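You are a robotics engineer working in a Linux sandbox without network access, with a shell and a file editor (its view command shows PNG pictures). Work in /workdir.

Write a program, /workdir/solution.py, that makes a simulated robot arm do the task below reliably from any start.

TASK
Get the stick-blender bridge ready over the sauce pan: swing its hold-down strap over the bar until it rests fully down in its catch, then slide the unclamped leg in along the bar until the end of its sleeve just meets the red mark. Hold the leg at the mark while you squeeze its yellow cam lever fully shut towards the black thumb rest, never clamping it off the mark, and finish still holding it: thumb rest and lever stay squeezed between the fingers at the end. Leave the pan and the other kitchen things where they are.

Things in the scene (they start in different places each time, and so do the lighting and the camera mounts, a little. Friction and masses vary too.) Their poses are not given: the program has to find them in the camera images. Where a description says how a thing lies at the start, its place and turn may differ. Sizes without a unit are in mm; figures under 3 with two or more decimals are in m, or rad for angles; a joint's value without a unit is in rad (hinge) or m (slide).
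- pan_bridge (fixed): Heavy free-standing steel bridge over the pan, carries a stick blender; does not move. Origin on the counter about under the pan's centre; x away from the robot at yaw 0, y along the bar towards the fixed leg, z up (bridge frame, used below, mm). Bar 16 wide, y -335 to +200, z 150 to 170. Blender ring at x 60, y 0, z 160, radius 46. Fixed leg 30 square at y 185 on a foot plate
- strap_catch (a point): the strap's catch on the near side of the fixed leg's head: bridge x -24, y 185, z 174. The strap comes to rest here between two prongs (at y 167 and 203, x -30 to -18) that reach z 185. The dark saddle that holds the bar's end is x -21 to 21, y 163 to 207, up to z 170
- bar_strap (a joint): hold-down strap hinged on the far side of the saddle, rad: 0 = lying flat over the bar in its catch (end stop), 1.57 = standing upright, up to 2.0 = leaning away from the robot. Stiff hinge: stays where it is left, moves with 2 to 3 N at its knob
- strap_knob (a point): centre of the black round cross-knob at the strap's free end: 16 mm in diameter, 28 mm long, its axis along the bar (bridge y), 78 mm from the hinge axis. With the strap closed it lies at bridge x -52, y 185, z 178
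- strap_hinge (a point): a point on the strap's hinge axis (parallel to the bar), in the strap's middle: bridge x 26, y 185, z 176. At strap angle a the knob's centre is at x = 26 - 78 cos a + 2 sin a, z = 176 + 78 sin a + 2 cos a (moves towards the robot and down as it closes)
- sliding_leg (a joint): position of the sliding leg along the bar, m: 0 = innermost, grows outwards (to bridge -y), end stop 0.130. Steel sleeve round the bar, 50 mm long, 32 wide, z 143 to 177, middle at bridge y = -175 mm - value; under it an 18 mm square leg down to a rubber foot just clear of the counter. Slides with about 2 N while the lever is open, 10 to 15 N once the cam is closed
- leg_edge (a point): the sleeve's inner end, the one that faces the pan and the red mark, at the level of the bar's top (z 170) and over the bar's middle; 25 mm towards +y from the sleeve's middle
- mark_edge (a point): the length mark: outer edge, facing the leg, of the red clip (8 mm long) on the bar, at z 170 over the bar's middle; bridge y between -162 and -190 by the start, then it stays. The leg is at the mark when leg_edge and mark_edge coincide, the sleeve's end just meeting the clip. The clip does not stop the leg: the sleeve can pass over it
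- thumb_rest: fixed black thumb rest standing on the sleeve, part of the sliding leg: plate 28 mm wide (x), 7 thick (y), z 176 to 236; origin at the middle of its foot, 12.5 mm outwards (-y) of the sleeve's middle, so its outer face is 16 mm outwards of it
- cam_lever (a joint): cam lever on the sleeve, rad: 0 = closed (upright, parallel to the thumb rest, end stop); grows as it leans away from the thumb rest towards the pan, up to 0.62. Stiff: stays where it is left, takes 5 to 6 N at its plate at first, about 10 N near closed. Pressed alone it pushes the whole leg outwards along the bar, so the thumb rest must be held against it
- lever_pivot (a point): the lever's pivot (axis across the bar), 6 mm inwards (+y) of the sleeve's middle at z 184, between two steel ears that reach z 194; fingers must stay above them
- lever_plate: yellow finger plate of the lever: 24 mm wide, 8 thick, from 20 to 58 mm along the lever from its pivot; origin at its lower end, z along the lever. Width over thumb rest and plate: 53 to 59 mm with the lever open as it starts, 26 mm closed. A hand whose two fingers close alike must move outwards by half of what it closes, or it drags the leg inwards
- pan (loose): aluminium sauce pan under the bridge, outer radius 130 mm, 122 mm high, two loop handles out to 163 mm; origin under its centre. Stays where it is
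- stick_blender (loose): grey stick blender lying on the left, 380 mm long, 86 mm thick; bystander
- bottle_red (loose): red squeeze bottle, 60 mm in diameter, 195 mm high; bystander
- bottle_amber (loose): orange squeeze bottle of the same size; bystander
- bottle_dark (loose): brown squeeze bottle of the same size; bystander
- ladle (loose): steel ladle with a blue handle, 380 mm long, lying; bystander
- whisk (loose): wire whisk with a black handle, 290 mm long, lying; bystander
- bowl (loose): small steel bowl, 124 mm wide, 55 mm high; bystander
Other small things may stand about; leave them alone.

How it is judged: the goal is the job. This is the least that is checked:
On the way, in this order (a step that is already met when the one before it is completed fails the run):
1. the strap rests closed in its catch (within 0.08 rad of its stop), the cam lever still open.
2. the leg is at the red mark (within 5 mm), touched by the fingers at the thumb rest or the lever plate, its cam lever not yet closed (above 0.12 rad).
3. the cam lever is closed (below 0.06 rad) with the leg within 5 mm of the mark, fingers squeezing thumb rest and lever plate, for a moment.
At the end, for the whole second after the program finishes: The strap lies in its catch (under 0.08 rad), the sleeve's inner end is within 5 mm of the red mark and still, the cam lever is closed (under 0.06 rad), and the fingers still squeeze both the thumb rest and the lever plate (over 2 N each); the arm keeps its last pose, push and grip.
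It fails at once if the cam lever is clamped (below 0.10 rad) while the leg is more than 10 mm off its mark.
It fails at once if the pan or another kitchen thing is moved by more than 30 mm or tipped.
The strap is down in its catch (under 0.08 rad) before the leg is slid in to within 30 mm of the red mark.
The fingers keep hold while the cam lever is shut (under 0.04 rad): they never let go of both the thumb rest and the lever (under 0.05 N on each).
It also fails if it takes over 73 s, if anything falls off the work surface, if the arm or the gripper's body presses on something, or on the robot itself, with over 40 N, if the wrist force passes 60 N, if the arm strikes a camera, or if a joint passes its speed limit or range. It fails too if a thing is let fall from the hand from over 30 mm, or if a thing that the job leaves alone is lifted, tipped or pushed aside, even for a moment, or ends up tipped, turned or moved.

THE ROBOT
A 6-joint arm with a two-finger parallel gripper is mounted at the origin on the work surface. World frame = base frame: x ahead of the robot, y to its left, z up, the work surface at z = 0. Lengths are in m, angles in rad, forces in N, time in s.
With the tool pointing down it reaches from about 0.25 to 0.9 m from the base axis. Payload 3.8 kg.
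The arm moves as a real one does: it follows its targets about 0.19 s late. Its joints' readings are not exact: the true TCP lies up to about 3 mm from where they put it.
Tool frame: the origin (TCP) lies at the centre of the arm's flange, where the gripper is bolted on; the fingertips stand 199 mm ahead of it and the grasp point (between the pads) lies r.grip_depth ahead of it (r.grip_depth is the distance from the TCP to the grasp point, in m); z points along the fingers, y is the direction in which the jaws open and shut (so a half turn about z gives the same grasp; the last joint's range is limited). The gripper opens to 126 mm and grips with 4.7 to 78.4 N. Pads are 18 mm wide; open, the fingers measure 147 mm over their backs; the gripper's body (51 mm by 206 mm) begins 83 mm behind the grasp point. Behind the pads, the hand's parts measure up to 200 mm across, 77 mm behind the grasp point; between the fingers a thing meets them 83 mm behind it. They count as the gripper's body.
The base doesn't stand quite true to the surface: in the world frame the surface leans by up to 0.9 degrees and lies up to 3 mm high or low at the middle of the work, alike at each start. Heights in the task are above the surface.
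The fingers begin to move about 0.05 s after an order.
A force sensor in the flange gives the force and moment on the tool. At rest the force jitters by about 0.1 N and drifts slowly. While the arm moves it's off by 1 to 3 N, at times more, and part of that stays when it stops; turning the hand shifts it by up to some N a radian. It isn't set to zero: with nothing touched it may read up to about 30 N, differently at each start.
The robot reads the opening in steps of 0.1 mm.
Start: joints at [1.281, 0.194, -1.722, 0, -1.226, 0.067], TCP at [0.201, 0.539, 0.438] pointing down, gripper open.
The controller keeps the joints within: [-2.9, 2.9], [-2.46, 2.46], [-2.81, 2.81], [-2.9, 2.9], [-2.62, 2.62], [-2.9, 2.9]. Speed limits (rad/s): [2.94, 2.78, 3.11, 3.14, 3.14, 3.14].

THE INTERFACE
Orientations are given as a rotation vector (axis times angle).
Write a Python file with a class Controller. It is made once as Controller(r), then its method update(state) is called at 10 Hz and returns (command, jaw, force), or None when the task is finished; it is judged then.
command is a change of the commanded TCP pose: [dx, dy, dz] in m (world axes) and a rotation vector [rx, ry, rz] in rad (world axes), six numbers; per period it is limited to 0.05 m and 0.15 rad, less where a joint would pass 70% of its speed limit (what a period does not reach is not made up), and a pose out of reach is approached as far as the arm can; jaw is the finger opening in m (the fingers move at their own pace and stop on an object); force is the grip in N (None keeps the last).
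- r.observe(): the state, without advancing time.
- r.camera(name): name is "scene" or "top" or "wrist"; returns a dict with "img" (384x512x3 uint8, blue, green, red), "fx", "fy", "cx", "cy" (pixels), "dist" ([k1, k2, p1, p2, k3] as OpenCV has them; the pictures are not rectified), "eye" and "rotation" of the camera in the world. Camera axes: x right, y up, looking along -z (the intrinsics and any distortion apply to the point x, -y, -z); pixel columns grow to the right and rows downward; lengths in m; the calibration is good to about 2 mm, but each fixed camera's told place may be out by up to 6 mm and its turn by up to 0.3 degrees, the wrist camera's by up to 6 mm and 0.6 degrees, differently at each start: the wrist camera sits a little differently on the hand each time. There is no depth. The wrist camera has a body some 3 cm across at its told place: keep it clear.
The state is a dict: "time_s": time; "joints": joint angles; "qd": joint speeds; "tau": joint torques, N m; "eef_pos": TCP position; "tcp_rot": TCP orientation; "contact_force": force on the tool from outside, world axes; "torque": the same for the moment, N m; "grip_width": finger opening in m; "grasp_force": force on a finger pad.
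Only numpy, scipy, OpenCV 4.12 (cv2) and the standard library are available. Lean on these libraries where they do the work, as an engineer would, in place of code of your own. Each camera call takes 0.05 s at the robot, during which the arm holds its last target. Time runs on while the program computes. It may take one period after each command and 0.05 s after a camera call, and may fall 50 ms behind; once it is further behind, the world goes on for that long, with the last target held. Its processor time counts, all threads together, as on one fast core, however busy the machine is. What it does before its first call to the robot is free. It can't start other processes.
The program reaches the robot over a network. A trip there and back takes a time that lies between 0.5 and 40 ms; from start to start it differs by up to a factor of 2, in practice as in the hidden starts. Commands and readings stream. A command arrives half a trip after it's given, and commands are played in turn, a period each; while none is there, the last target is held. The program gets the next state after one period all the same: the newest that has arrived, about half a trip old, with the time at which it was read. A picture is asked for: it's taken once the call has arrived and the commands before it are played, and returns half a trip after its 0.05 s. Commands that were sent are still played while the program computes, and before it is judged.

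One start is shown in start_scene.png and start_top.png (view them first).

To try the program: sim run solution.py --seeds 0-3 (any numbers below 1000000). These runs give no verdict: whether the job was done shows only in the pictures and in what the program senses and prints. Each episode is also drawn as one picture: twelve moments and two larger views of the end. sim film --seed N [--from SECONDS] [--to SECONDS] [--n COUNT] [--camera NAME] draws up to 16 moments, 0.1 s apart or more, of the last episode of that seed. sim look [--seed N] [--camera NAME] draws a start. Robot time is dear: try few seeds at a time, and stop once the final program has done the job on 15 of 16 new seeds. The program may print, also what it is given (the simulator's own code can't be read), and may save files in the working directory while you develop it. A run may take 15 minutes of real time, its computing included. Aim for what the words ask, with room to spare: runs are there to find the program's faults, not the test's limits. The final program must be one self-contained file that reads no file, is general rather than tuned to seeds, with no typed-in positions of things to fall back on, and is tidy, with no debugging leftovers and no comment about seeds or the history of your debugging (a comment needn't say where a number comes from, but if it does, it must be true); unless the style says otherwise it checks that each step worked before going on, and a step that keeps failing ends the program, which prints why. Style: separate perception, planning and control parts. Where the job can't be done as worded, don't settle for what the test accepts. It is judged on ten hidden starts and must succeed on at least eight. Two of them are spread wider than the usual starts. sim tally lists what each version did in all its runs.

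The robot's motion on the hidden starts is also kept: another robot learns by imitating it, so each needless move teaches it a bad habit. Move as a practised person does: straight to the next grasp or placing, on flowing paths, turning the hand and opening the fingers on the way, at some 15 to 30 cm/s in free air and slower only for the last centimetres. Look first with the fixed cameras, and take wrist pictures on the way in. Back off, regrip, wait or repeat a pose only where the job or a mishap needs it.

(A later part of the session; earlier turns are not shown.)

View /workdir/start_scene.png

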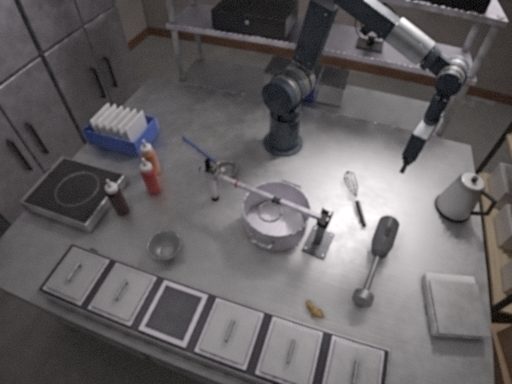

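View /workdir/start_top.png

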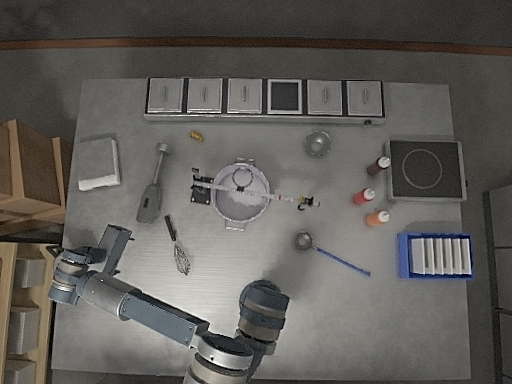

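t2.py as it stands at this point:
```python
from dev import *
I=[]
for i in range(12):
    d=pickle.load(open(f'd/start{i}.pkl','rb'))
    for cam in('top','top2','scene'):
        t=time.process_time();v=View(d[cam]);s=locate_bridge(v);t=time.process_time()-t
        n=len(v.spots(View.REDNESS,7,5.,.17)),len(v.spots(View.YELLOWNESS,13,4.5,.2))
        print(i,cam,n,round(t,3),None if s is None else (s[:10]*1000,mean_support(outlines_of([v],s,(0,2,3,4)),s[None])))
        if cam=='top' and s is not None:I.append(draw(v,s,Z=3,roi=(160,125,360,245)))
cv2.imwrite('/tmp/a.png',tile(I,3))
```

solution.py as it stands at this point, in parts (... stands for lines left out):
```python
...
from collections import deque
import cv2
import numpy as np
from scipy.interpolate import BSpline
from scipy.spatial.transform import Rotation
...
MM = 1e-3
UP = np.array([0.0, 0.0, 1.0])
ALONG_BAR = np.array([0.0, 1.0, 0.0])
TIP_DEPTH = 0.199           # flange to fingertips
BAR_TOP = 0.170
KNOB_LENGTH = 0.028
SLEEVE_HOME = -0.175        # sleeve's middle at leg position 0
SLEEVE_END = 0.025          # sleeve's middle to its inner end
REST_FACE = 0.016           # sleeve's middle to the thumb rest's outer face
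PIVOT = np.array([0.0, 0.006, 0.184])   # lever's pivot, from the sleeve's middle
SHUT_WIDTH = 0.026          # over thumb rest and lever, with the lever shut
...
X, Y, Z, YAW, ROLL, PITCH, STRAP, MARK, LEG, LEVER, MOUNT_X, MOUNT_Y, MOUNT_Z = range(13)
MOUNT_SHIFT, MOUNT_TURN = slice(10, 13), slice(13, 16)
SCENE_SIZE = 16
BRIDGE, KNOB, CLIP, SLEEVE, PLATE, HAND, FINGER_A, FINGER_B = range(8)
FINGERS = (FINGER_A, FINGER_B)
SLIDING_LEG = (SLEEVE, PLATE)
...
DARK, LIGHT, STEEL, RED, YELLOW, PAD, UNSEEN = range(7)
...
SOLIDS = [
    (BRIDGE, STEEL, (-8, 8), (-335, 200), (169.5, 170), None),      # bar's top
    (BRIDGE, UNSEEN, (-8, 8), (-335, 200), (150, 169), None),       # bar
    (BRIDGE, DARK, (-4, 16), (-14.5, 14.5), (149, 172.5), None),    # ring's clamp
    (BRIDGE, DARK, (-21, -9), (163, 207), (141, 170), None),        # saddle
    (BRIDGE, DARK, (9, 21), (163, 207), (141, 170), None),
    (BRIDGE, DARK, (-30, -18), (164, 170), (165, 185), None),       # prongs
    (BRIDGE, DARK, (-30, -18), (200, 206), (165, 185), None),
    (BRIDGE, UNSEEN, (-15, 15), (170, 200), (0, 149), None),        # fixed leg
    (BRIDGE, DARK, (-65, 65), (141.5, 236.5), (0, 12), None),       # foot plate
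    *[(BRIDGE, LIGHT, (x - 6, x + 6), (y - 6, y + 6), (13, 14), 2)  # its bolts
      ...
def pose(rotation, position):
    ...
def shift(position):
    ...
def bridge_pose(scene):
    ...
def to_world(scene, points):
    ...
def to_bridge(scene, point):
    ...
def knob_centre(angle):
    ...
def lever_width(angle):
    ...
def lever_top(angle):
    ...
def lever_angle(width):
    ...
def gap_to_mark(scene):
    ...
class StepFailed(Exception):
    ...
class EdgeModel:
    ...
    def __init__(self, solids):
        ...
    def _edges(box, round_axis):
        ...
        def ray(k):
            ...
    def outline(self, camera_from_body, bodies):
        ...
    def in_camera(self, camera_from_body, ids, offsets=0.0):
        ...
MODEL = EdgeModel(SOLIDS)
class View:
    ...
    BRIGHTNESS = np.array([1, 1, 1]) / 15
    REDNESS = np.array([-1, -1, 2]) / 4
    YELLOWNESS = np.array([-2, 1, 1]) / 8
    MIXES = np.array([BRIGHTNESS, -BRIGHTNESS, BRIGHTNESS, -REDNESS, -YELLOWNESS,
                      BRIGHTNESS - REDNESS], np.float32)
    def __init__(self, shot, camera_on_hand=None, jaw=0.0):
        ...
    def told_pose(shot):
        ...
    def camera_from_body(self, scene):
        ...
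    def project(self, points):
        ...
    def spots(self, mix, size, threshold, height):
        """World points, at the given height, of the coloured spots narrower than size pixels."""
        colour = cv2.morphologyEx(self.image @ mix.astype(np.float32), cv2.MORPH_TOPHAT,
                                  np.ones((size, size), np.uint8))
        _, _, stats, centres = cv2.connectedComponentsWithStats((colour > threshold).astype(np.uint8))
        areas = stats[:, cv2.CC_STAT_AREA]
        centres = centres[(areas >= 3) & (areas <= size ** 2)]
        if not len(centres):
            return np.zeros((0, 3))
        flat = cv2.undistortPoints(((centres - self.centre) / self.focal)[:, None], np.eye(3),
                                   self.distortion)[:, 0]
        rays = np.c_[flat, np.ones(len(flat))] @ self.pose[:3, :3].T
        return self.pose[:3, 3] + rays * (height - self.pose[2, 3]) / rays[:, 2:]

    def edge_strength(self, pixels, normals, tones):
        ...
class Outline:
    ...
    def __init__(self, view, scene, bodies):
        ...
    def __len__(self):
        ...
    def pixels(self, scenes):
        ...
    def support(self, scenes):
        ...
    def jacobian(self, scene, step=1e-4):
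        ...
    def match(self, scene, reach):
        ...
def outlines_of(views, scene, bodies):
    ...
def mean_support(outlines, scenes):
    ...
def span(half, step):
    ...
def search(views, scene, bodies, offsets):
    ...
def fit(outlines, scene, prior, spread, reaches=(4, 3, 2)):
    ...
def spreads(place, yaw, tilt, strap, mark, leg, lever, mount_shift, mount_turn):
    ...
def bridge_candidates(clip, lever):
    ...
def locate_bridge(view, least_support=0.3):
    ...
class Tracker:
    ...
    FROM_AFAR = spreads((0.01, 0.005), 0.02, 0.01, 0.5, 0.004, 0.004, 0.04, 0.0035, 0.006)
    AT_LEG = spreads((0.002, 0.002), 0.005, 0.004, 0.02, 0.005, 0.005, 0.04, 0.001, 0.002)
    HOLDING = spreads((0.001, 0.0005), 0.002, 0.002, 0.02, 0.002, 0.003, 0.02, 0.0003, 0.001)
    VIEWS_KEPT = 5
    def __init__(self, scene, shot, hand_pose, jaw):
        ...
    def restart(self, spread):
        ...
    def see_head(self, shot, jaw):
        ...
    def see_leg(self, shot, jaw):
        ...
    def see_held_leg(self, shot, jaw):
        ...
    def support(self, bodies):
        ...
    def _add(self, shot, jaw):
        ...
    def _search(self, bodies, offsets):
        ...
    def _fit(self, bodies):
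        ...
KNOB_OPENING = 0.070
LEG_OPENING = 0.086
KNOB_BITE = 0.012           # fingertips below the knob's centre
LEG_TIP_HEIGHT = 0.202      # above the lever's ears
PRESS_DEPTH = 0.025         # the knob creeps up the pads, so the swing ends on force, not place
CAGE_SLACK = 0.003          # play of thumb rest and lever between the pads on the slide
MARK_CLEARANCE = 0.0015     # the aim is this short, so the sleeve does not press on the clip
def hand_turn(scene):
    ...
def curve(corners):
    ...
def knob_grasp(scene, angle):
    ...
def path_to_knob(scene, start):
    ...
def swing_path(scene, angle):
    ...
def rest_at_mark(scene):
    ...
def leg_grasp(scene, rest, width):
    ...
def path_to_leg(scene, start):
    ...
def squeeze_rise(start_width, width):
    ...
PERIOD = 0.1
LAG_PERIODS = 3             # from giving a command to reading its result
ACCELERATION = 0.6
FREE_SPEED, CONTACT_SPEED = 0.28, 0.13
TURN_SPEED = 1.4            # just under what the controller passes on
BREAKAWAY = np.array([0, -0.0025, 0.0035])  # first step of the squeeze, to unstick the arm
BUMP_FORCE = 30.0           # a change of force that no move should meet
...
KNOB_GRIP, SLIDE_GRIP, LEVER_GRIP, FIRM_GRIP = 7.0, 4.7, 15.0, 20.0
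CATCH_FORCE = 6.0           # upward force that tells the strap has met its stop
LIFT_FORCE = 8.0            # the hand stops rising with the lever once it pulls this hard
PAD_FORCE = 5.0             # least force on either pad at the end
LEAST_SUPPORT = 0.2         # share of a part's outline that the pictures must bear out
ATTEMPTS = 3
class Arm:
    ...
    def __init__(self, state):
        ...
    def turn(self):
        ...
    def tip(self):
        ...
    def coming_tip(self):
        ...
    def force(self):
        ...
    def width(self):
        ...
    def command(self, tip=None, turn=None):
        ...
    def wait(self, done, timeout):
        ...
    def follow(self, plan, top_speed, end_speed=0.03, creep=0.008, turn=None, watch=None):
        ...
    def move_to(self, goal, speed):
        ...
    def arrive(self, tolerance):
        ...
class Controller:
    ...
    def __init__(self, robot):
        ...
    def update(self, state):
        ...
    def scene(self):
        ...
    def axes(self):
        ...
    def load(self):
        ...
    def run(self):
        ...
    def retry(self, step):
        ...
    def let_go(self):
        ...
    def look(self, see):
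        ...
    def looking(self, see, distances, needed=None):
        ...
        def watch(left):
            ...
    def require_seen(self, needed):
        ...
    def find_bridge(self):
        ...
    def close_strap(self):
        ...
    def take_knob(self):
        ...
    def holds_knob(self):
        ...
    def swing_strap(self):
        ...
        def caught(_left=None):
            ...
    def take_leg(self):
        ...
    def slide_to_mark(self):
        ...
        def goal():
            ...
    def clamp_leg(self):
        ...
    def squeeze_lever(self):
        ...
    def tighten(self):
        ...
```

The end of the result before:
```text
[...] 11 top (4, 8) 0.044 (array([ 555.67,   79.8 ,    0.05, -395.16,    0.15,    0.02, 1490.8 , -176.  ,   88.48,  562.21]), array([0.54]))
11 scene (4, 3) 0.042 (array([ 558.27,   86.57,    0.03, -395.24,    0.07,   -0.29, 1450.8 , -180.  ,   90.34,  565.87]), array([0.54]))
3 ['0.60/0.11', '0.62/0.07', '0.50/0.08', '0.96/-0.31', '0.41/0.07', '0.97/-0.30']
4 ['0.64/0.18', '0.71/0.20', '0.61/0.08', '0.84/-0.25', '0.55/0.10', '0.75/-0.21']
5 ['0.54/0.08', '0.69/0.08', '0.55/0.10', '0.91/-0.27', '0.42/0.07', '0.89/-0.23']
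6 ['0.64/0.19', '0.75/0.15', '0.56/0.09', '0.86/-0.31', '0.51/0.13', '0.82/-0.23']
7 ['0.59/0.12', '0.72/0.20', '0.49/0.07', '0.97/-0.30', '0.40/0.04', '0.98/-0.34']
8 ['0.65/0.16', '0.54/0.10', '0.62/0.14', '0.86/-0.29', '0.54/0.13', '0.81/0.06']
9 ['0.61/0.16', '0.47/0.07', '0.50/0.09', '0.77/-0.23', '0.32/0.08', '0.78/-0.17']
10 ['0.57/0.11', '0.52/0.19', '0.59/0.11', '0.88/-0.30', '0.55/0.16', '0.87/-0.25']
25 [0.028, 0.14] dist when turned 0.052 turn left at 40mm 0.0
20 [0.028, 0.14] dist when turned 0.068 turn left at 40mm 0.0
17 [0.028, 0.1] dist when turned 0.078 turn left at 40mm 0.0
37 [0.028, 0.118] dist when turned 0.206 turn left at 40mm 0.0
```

```bash
cd /workdir; sed -n '/^class Tracker/,/def close_strap/p' solution.py; python3 -m pyflakes solution.py 2>&1 | head; awk 'length>100{print FILENAME": "FNR": "length}' solution.py
```

```text
class Tracker:
    """Keeps the scene up to date from the wrist pictures."""

    FROM_AFAR = spreads((0.01, 0.005), 0.02, 0.01, 0.5, 0.004, 0.004, 0.04, 0.0035, 0.006)
    AT_LEG = spreads((0.002, 0.002), 0.005, 0.004, 0.02, 0.005, 0.005, 0.04, 0.001, 0.002)
    HOLDING = spreads((0.001, 0.0005), 0.002, 0.002, 0.02, 0.002, 0.003, 0.02, 0.0003, 0.001)
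    VIEWS_KEPT = 5

    def __init__(self, scene, shot, hand_pose, jaw):
        """Starts from a wrist picture taken at rest, whose fingers give the mount's error."""
        self.camera_on_hand = np.linalg.inv(hand_pose) @ View.told_pose(shot)
        self.scene = scene
        self.restart(self.FROM_AFAR)
        self._add(shot, jaw)
        self._search(FINGERS, {MOUNT_X: span(0.009, 0.001), MOUNT_Y: span(0.009, 0.001),
                               MOUNT_Z: span(0.003, 0.003)})
        self._fit(FINGERS)
        self.views = []

    def restart(self, spread):
        """Forgets the pictures so far and keeps what they gave as the prior."""
        self.prior, self.spread, self.views = self.scene.copy(), spread, []

    def see_head(self, shot, jaw):
        """Updates the bridge's pose and the strap's angle."""
        self._add(shot, jaw)
        self.scene = search(self.views[-2:], self.scene, (BRIDGE,),
                            {X: span(0.018, 0.002), Y: span(0.018, 0.002)})
        self._fit((BRIDGE, *FINGERS))
        angles = np.arange(0, 2.01, 0.025)
        self._search((KNOB,), {STRAP: np.r_[0, angles - self.scene[STRAP]]})
        self._fit((BRIDGE, KNOB, *FINGERS))

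    def see_leg(self, shot, jaw):
        """Updates the bridge's pose, the mark, the leg and the lever."""
        self._add(shot, jaw)
        self._search((CLIP,), {MARK: span(0.02, 0.001)})
        self._search(SLIDING_LEG, {LEG: span(0.012, 0.0015), LEVER: span(0.06, 0.06)})
        self._fit((BRIDGE, CLIP, *SLIDING_LEG, *FINGERS))

    def see_held_leg(self, shot, jaw):
        """Updates the mark and the leg, starting from where the fingers hold it."""
        hand = View.told_pose(shot) @ np.linalg.inv(self.camera_on_hand)
        tip = to_bridge(self.scene, hand[:3, 3] + TIP_DEPTH * hand[:3, 2])
        self.scene[LEG] = SLEEVE_HOME - (tip[1] - jaw / 2 + REST_FACE)
        self.scene[LEVER] = min(self.scene[LEVER], lever_angle(jaw))
        self.restart(self.HOLDING)
        self._add(shot, jaw)
        self._fit((BRIDGE, CLIP, *SLIDING_LEG, *FINGERS))

    def support(self, bodies):
        """How well the kept pictures bear out the estimate of these bodies, from 0 to 1."""
        return mean_support(outlines_of(self.views, self.scene, bodies), self.scene[None])[0]

    def _add(self, shot, jaw):
        self.views = [*self.views, View(shot, self.camera_on_hand, jaw)][-self.VIEWS_KEPT:]

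    def _search(self, bodies, offsets):
        self.scene = search(self.views, self.scene, bodies, offsets)

    def _fit(self, bodies):
        self.scene = fit(outlines_of(self.views, self.scene, bodies), self.scene,
                         self.prior, self.spread)


# ---------------------------------------------------------------------------
# Planning. A path is a dense row of world points for the fingertips' middle.
# ---------------------------------------------------------------------------

KNOB_OPENING = 0.070
LEG_OPENING = 0.086
KNOB_BITE = 0.012           # fingertips below the knob's centre
LEG_TIP_HEIGHT = 0.202      # above the lever's ears
PRESS_DEPTH = 0.025         # the knob creeps up the pads, so the swing ends on force, not place
CAGE_SLACK = 0.003          # play of thumb rest and lever between the pads on the slide
MARK_CLEARANCE = 0.0015     # the aim is this short, so the sleeve does not press on the clip


def hand_turn(scene):
    """Fingers down, closing along the bar, the camera on the far side."""
    return Rotation.from_euler("ZX", [scene[YAW], np.pi])


def curve(corners):
    """A smooth path from the first corner to the last that cuts the others."""
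    degree = min(2, len(corners) - 1)
    knots = np.r_[[0] * degree, np.linspace(0, 1, len(corners) - degree + 1), [1] * degree]
    return BSpline(knots, np.array(corners), degree)(np.linspace(0, 1, 80))


def knob_grasp(scene, angle):
    return to_world(scene, knob_centre(angle)) - KNOB_BITE * UP


def path_to_knob(scene, start):
    """Up and over, then straight down round the knob."""
    goal = knob_grasp(scene, scene[STRAP])
    above = goal + 0.075 * UP
    climb = start + 0.35 * (above - start)
    climb[2] = max(above[2], start[2])
    return curve([start, climb, above, goal])


def swing_path(scene, angle):
    """Along the knob's arc into the catch, then on straight down."""
    arc = knob_grasp(scene, np.linspace(angle, 0, 60))
    return np.vstack([arc, arc[-1] - PRESS_DEPTH * UP])


def rest_at_mark(scene):
    """Where along the bar the thumb rest's outer face is with the leg at the mark."""
    return scene[MARK] - MARK_CLEARANCE - SLEEVE_END - REST_FACE


def leg_grasp(scene, rest, width):
    """Fingertips' middle with the outer pad at rest along the bar, the jaws at this width."""
    return to_world(scene, [0, rest + width / 2, LEG_TIP_HEIGHT])


def path_to_leg(scene, start):
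    """Up from where the hand is, along the bar, and down round thumb rest and lever."""
    goal = leg_grasp(scene, SLEEVE_HOME - scene[LEG] - REST_FACE, lever_width(scene[LEVER]))
    above = goal + 0.085 * UP
    late = above + 0.25 * (start - above) * [1, 1, 0]
    lift = np.r_[start[:2], max(start[2], goal[2] + 0.045)]
    return curve([start, lift, late, above, goal])


def squeeze_rise(start_width, width):
    """How far the fingertips rise while the jaws shut the lever to this width.

    They rise with the lever's edge, or the pad's friction would wedge the lever.
    """
    return lever_top(lever_angle(width)) - lever_top(lever_angle(start_width))


# ---------------------------------------------------------------------------
# Control. Moves are generators that yield one command per period.
# ---------------------------------------------------------------------------

PERIOD = 0.1
LAG_PERIODS = 3             # from giving a command to reading its result
ACCELERATION = 0.6
FREE_SPEED, CONTACT_SPEED = 0.28, 0.13
TURN_SPEED = 1.4            # just under what the controller passes on
BREAKAWAY = np.array([0, -0.0025, 0.0035])  # first step of the squeeze, to unstick the arm
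BUMP_FORCE = 30.0           # a change of force that no move should meet
# The arm is stiff, so the grips are light: the pads slip before forces build up.
KNOB_GRIP, SLIDE_GRIP, LEVER_GRIP, FIRM_GRIP = 7.0, 4.7, 15.0, 20.0
CATCH_FORCE = 6.0           # upward force that tells the strap has met its stop
LIFT_FORCE = 8.0            # the hand stops rising with the lever once it pulls this hard
PAD_FORCE = 5.0             # least force on either pad at the end
LEAST_SUPPORT = 0.2         # share of a part's outline that the pictures must bear out
ATTEMPTS = 3


class Arm:
    """Moves the fingertips and the jaws, and keeps count of the commanded pose."""

    def __init__(self, state):
        self.state = state
        self.target, self.target_turn = self.tip, self.turn
        self.past_targets = deque([self.target] * LAG_PERIODS, maxlen=LAG_PERIODS)
        self.jaw, self.grip = state["grip_width"], KNOB_GRIP

    @property
    def turn(self):
        return Rotation.from_rotvec(self.state["tcp_rot"])

    @property
    def tip(self):
        return self.state["eef_pos"] + self.turn.apply(TIP_DEPTH * UP)

    @property
    def coming_tip(self):
        """Where the fingertips will be once the commands under way have taken effect."""
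        return self.tip + self.target - self.past_targets[0]

    @property
    def force(self):
        return np.array(self.state["contact_force"])

    @property
    def width(self):
        return self.state["grip_width"]

    def command(self, tip=None, turn=None):
        """The command that moves the target here; by default it is held."""
        tip = self.target if tip is None else tip
        turn = self.target_turn if turn is None else turn
        twist = (turn * self.target_turn.inv()).as_rotvec()
        twist *= TURN_SPEED * PERIOD / max(np.linalg.norm(twist), TURN_SPEED * PERIOD)
        turn = Rotation.from_rotvec(twist) * self.target_turn
        move = tip - self.target - TIP_DEPTH * (turn.apply(UP) - self.target_turn.apply(UP))
        self.past_targets.append(self.target)
        self.target, self.target_turn = tip, turn
        return np.r_[move, twist], self.jaw, self.grip

    def wait(self, done, timeout):
        """Holds the target until done() is true; returns whether it was in time."""
        for _ in range(round(timeout / PERIOD)):
            if done():
                return True
            yield self.command()
        return done()

    def follow(self, plan, top_speed, end_speed=0.03, creep=0.008, turn=None, watch=None):
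        """Follows plan(), a path that may shift on the way, and turns the hand to turn().

        The last creep metres go at end_speed. watch(left) is called every period with the
        length of path that is left; it ends the move by returning True.
        """
        start_turn, start_force = self.target_turn, self.force
        share = speed = 0.0
        while share < 1:
            path = plan()
            lengths = np.r_[0, np.cumsum(np.linalg.norm(np.diff(path, axis=0), axis=1))]
            total = max(lengths[-1], 1e-6)
            left = (1 - share) * total
            speed = min(top_speed, speed + ACCELERATION * PERIOD,
                        np.sqrt(end_speed ** 2 + ACCELERATION * max(left - creep, 0)))
            if turn:                                # leave time to finish the turn on the way
                turn_time = (turn() * self.target_turn.inv()).magnitude() / TURN_SPEED
                speed = min(speed, max(left / (1.5 * turn_time + 1e-6), end_speed))
            ahead = min(1.0, share + speed * PERIOD / total)
            here, there = (np.array([np.interp(s * total, lengths, axis) for axis in path.T])
                           for s in (share, ahead))
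            share = ahead
            drift = (self.target - here) * (0.5 if share < 1 else 0)
            hand = start_turn
            if turn:
                eased = np.sin(min(share / 0.8, 1) * np.pi / 2) ** 2
                hand = Rotation.from_rotvec(eased * (turn() * start_turn.inv()).as_rotvec()) * hand
            yield self.command(there + drift, hand)
            if np.linalg.norm(self.force - start_force) > BUMP_FORCE:
                raise StepFailed("the hand ran into something")
            if watch and watch((1 - share) * total):
                return

    def move_to(self, goal, speed):
        path = np.array([self.target, goal])
        yield from self.follow(lambda: path, speed)

    def arrive(self, tolerance):
        """Lets the lagging arm come near its target."""
        yield from self.wait(lambda: np.linalg.norm(self.tip - self.target) < tolerance, 0.5)


class Controller:
    """Runs the job step by step."""

    def __init__(self, robot):
        self.robot = robot
        self.arm = self.tracker = self.free_force = None
        self.job = self.run()

    def update(self, state):
        if self.arm is None:
            self.arm = Arm(state)
        self.arm.state = state
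        return next(self.job, None)

    @property
    def scene(self):
        return self.tracker.scene

    @property
    def axes(self):
        """The bridge's axes, as columns."""
        return bridge_pose(self.scene)[:3, :3]

    @property
    def load(self):
        """Force on the hand since it last hung free, in the bridge's axes."""
        return (self.arm.force - self.free_force) @ self.axes

    def run(self):
        try:
            self.find_bridge()
            yield from self.retry(self.close_strap)
            yield from self.retry(self.take_leg)
            yield from self.slide_to_mark()
            yield from self.clamp_leg()
        except StepFailed as failure:
            print(f"Stopped: {failure}.")
            yield self.arm.command(self.arm.tip)

    def retry(self, step):
        """Runs a step; after a mishap it lets go, backs off upwards and tries again."""
        for attempt in range(1, ATTEMPTS + 1):
            try:
                return (yield from step())
            except StepFailed as failure:
                if attempt == ATTEMPTS:
                    raise
                print(f"Trying again: {failure}.")
                yield self.arm.command(self.arm.tip)
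                yield from self.let_go()
                yield from self.arm.move_to(self.arm.target + 0.06 * UP, 0.15)

    def let_go(self):
        arm = self.arm
        clear = min(arm.width + 0.005, LEG_OPENING - 0.002)
        arm.jaw = LEG_OPENING
        yield from arm.wait(lambda: arm.width > clear, 1.0)

    def look(self, see):
        see(self.robot.camera("wrist"), self.arm.width)

    def looking(self, see, distances, needed=None):
        """A watcher that takes a picture as the path left falls below each distance.

        After the last one, the bodies in needed (by name) must have been seen.
        """
        due = list(distances)

        def watch(left):
            if due and left < due[0] and abs(self.arm.width - self.arm.jaw) < 0.002:
                due[:] = [distance for distance in due if distance <= left]
                self.look(see)
                if needed and not due:
                    self.require_seen(needed)
        return watch

    def require_seen(self, needed):
        for name, bodies in needed.items():
            if self.tracker.support(bodies) < LEAST_SUPPORT:
                raise StepFailed(f"the wrist camera does not show the {name} where it should be")

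    def find_bridge(self):
        for camera in ("top", "scene") * ATTEMPTS:
            scene = locate_bridge(View(self.robot.camera(camera)))
            if scene is not None:
                hand = pose(self.arm.turn.as_matrix(), self.arm.state["eef_pos"])
                self.tracker = Tracker(scene, self.robot.camera("wrist"), hand, self.arm.width)
                return
        raise StepFailed("the fixed cameras do not show the bridge")

    def close_strap(self):
solution.py: 262: 102
```

```bash
cd /workdir; python3 - <<'E'
s=open('solution.py').read()
def rep(a,b):
    global s
    assert s.count(a)==1,a
    s=s.replace(a,b)
rep("LEG: span(0.012, 0.0015)","LEG: span(0.018, 0.0015)")
rep("# the aim is this short, so the sleeve does not press on the clip","# the aim falls this short, so as not to push into the clip")
rep('''def leg_grasp(scene, rest, width):
    """Fingertips' middle with the outer pad at rest along the bar, the jaws at this width."""
    return to_world(scene, [0, rest + width / 2''','''def leg_grasp(scene, pad_y, width):
    """Fingertips' middle with the outer pad at pad_y along the bar, the jaws at this width."""
    return to_world(scene, [0, pad_y + width / 2''')
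rep("""        flat = cv2.undistortPoints(((centres - self.centre) / self.focal)[:, None], np.eye(3),
                                   self.distortion)[:, 0]""","""        distorted = (centres - self.centre) / self.focal
        flat = cv2.undistortPoints(distorted[:, None], np.eye(3), self.distortion)[:, 0]""")
rep("""        _, _, stats, centres = cv2.connectedComponentsWithStats((colour > threshold).astype(np.uint8))""",
"""        mask = (colour > threshold).astype(np.uint8)
        _, _, stats, centres = cv2.connectedComponentsWithStats(mask)""")
open('solution.py','w').write(s)
E
sim run solution.py --seeds 100-107 | grep -v drawn
```

```text
seed 100: ran (12.92 s)
  peaks (forces smoothed over 0.04 s; joint_speed as a share of its limit): {'wrist_N': 31.7, 'joint_speed': 0.25}
  printed:
    Done: strap in its catch, lever shut, leg 0.6 mm from the mark.
seed 101: ran (13.13 s)
  peaks (forces smoothed over 0.04 s; joint_speed as a share of its limit): {'wrist_N': 19.13, 'joint_speed': 0.18}
  printed:
    Done: strap in its catch, lever shut, leg 0.6 mm from the mark.
seed 102: ran (11.63 s)
  peaks (forces smoothed over 0.04 s; joint_speed as a share of its limit): {'wrist_N': 24.67, 'joint_speed': 0.28}
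  printed:
    Done: strap in its catch, lever shut, leg 0.7 mm from the mark.
seed 103: ran (12.3 s, 0.06 s of it while the program computed)
  peaks (forces smoothed over 0.04 s; joint_speed as a share of its limit): {'wrist_N': 18.13, 'joint_speed': 0.3}
  printed:
    Done: strap in its catch, lever shut, leg 0.5 mm from the mark.
seed 104: ran (12.93 s)
  peaks (forces smoothed over 0.04 s; joint_speed as a share of its limit): {'wrist_N': 19.25, 'joint_speed': 0.25}
  printed:
    Done: strap in its catch, lever shut, leg 0.4 mm from the mark.
seed 105: ran (12.44 s)
  peaks (forces smoothed over 0.04 s; joint_speed as a share of its limit): {'wrist_N': 20.27, 'joint_speed': 0.24}
  printed:
    Done: strap in its catch, lever shut, leg 0.5 mm from the mark.
seed 106: ran (12.63 s)
  peaks (forces smoothed over 0.04 s; joint_speed as a share of its limit): {'wrist_N': 22.32, 'joint_speed': 0.27}
  printed:
    Done: strap in its catch, lever shut, leg 0.6 mm from the mark.
seed 107: ran (12.62 s)
  peaks (forces smoothed over 0.04 s; joint_speed as a share of its limit): {'wrist_N': 19.29, 'joint_speed': 0.24}
  printed:
    Done: strap in its catch, lever shut, leg 0.2 mm from the mark.
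8 run
```

```bash
cd /workdir; cat > ends.py <<'E'
import cv2,glob,sys,os,numpy as np
I=[]
for k in sys.argv[1:]:
    f=max(glob.glob(f'pics/film_*_{k}.png'),key=os.path.getmtime);a=cv2.imread(f)
    w=cv2.resize(a[840:1040,190:410],None,fx=1.7,fy=1.7,interpolation=cv2.INTER_CUBIC);t=cv2.resize(a[790:990,760:1080],None,fx=1.7,fy=1.7,interpolation=cv2.INTER_CUBIC)
    I.append(cv2.putText(np.hstack([w,t]),k,(5,20),0,.7,(0,255,255),2))
cv2.imwrite('/tmp/a.png',np.vstack([np.hstack(I[i:i+2]) for i in range(0,len(I),2)]))
E
python3 ends.py $(seq 100 107); sim film --seed 100 --from 4.0 --to 6.6 --n 12 --camera wrist; cp pics/$(ls -t pics|head -1) /tmp/f.png
```

View /tmp/a.png

View /tmp/f.png

```text
picture: /workdir/pics/part_0_100.png
```

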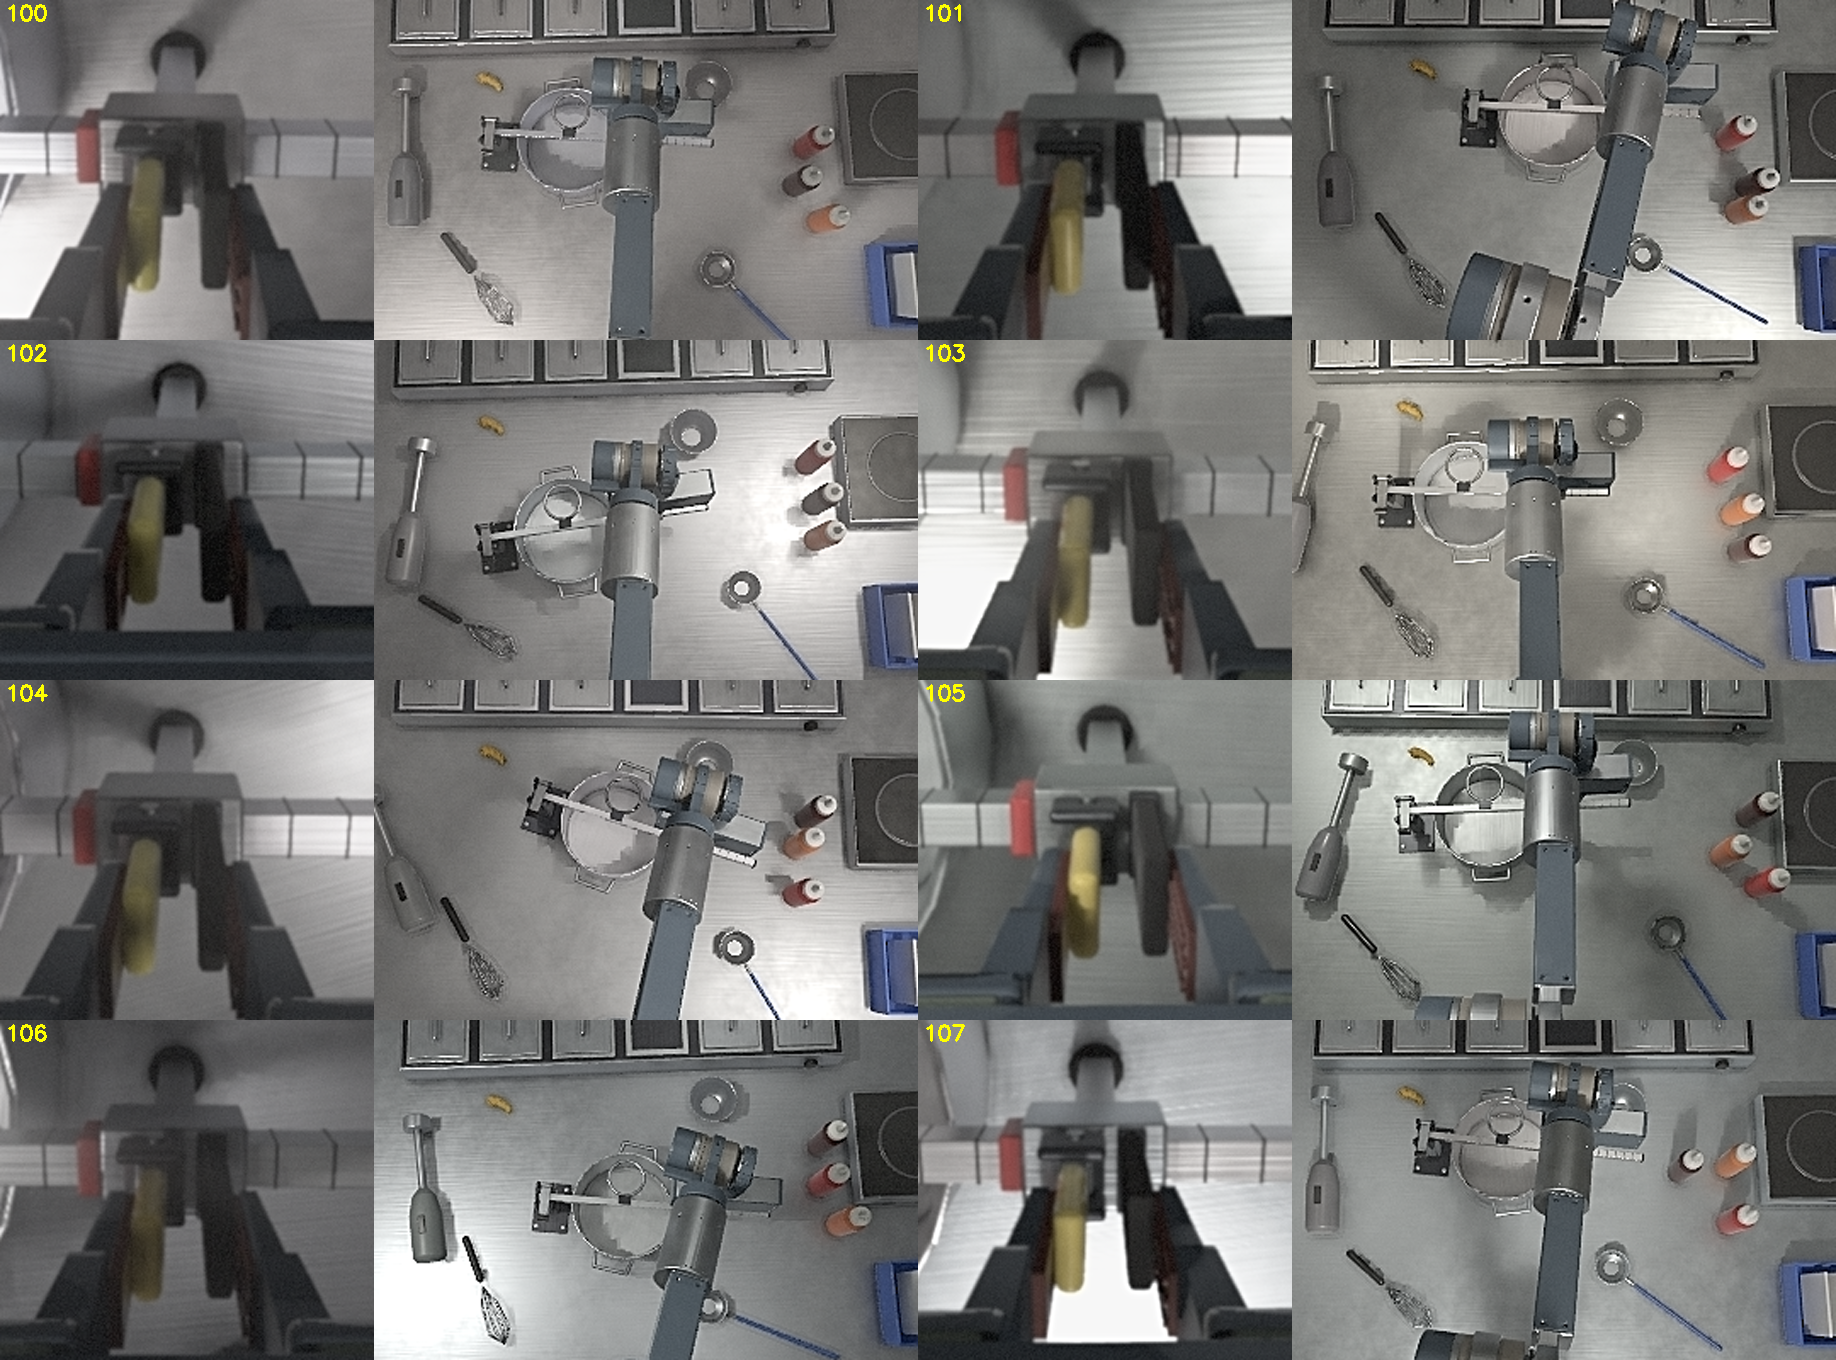

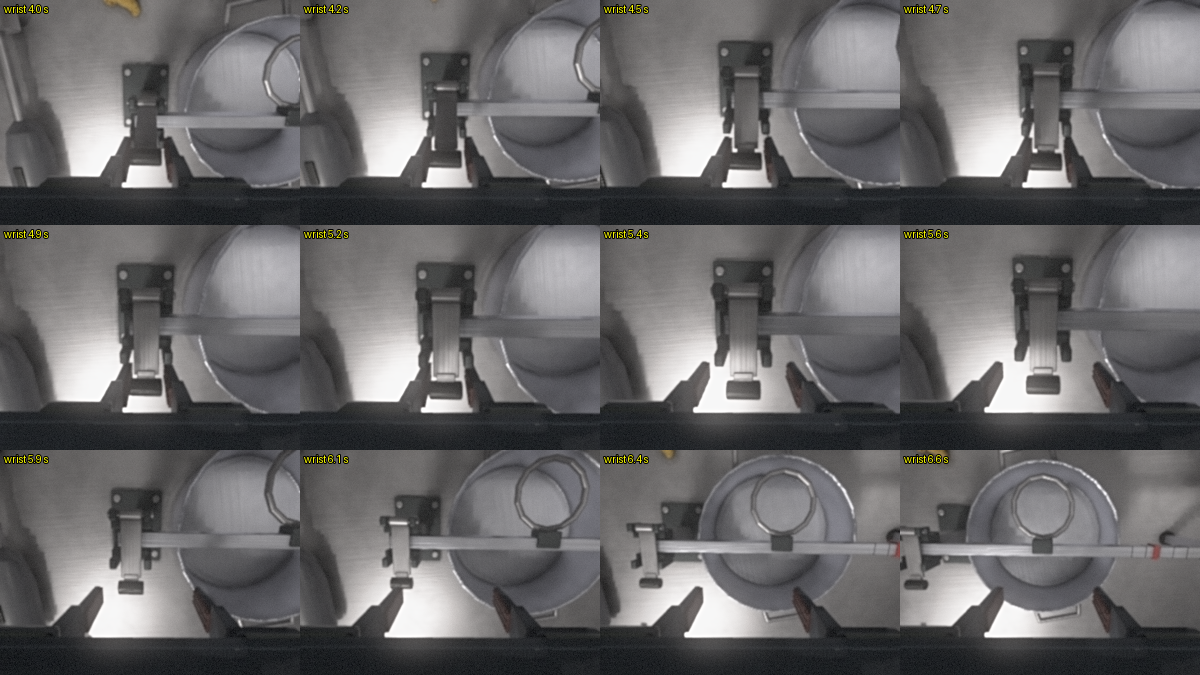

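```bash
cd /workdir; sim run solution.py --seeds 108-115 | grep -v drawn; python3 ends.py $(seq 108 115); sim tally solution.py
```

View /tmp/a.png

```text
seed 108: ran (12.84 s)
  peaks (forces smoothed over 0.04 s; joint_speed as a share of its limit): {'wrist_N': 19.5, 'joint_speed': 0.27}
  printed:
    Done: strap in its catch, lever shut, leg 0.7 mm from the mark.
seed 109: ran (12.62 s)
  peaks (forces smoothed over 0.04 s; joint_speed as a share of its limit): {'wrist_N': 28.55, 'joint_speed': 0.2}
  printed:
    Done: strap in its catch, lever shut, leg 0.9 mm from the mark.
seed 110: ran (12.42 s)
  peaks (forces smoothed over 0.04 s; joint_speed as a share of its limit): {'wrist_N': 20.36, 'joint_speed': 0.21}
  printed:
    Done: strap in its catch, lever shut, leg 0.5 mm from the mark.
seed 111: ran (12.13 s)
  peaks (forces smoothed over 0.04 s; joint_speed as a share of its limit): {'wrist_N': 19.45, 'joint_speed': 0.23}
  printed:
    Done: strap in its catch, lever shut, leg 0.4 mm from the mark.
seed 112: ran (12.72 s)
  peaks (forces smoothed over 0.04 s; joint_speed as a share of its limit): {'wrist_N': 25.07, 'joint_speed': 0.26}
  printed:
    Done: strap in its catch, lever shut, leg 0.2 mm from the mark.
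seed 113: ran (12.82 s)
  peaks (forces smoothed over 0.04 s; joint_speed as a share of its limit): {'wrist_N': 20.08, 'joint_speed': 0.26}
  printed:
    Done: strap in its catch, lever shut, leg 0.2 mm from the mark.
seed 114: ran (12.93 s)
  peaks (forces smoothed over 0.04 s; joint_speed as a share of its limit): {'wrist_N': 18.75, 'joint_speed': 0.19}
  printed:
    Done: strap in its catch, lever shut, leg 0.3 mm from the mark.
seed 115: ran (11.93 s)
  peaks (forces smoothed over 0.04 s; joint_speed as a share of its limit): {'wrist_N': 18.92, 'joint_speed': 0.17}
  printed:
    Done: strap in its catch, lever shut, leg 0.2 mm from the mark.
8 run
version 1, probe0.py: 2 runs, on seeds 0-1; peak wrist force 0 N, highest fall 0 mm, largest shift of a thing to be left alone 0 mm
version 2, probe0.py: 10 runs, on seeds 2-11; peak wrist force 0 N, highest fall 0 mm, largest shift of a thing to be left alone 0 mm
version 3, probe1.py: 2 runs, on seeds 0-1; peak wrist force 3 N, highest fall 0 mm, largest shift of a thing to be left alone 0 mm
version 4, logged.py: 1 runs, on seeds 0; peak wrist force 31 N, highest fall 0 mm, largest shift of a thing to be left alone 0 mm
version 5, logged.py: 1 runs, on seeds 0; peak wrist force 40 N, highest fall 0 mm, largest shift of a thing to be left alone 0 mm
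version 6, logged.py: 1 runs, on seeds 0; peak wrist force 10 N, highest fall 0 mm, largest shift of a thing to be left alone 0 mm
version 7, logged.py: 1 runs, on seeds 2; peak wrist force 36 N, highest fall 0 mm, largest shift of a thing to be left alone 0 mm
version 8, logged.py: 4 runs, on seeds 3-6; peak wrist force 31 N, highest fall 0 mm, largest shift of a thing to be left alone 0 mm
version 9, logged.py: 4 runs, on seeds 7-10; peak wrist force 21 N, highest fall 0 mm, largest shift of a thing to be left alone 0 mm
version 10, solution.py as it stands: 16 runs, on seeds 100-115; peak wrist force 32 N, highest fall 0 mm, largest shift of a thing to be left alone 0 mm
```

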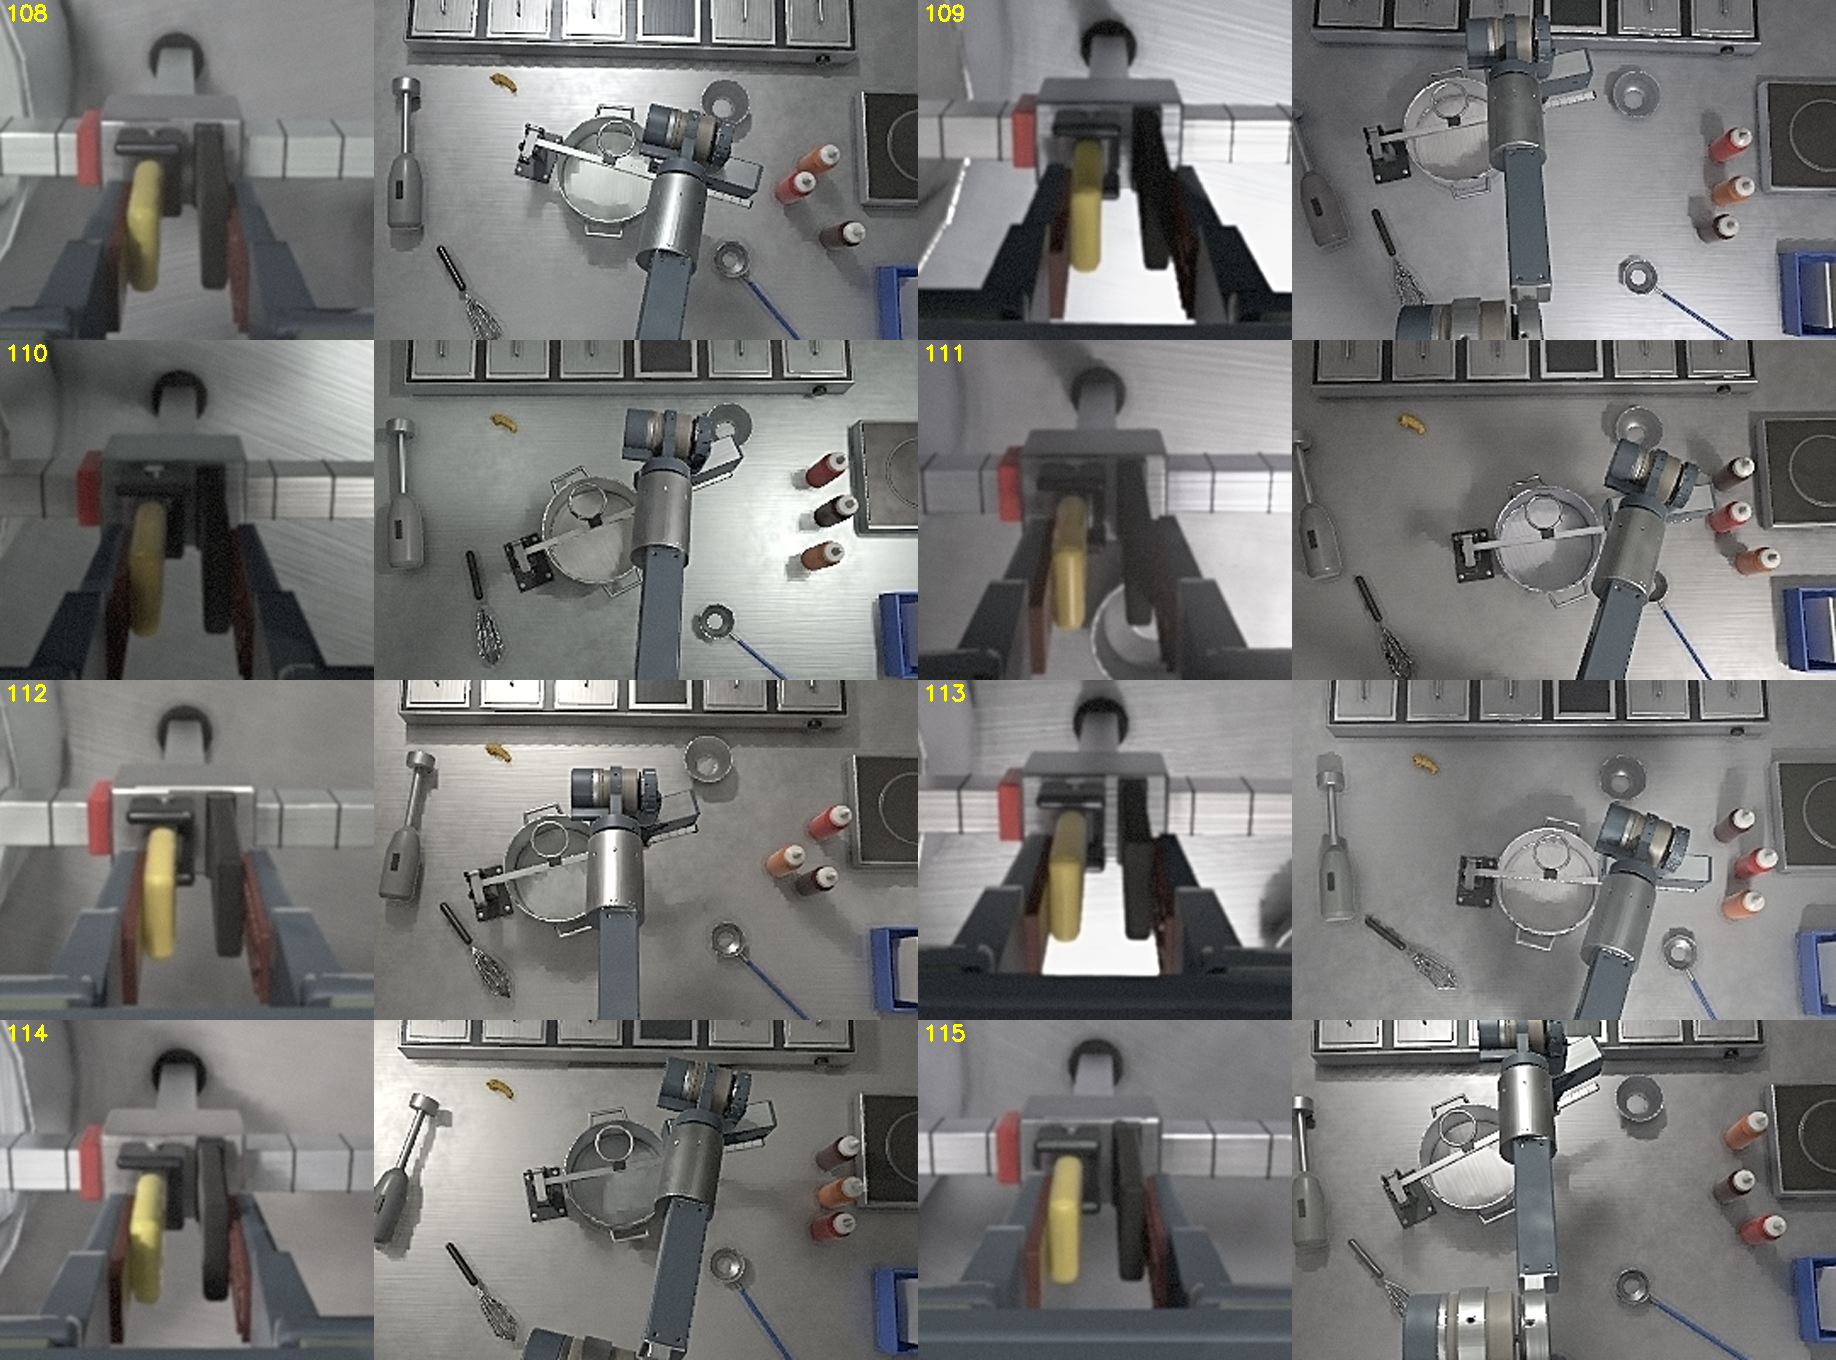

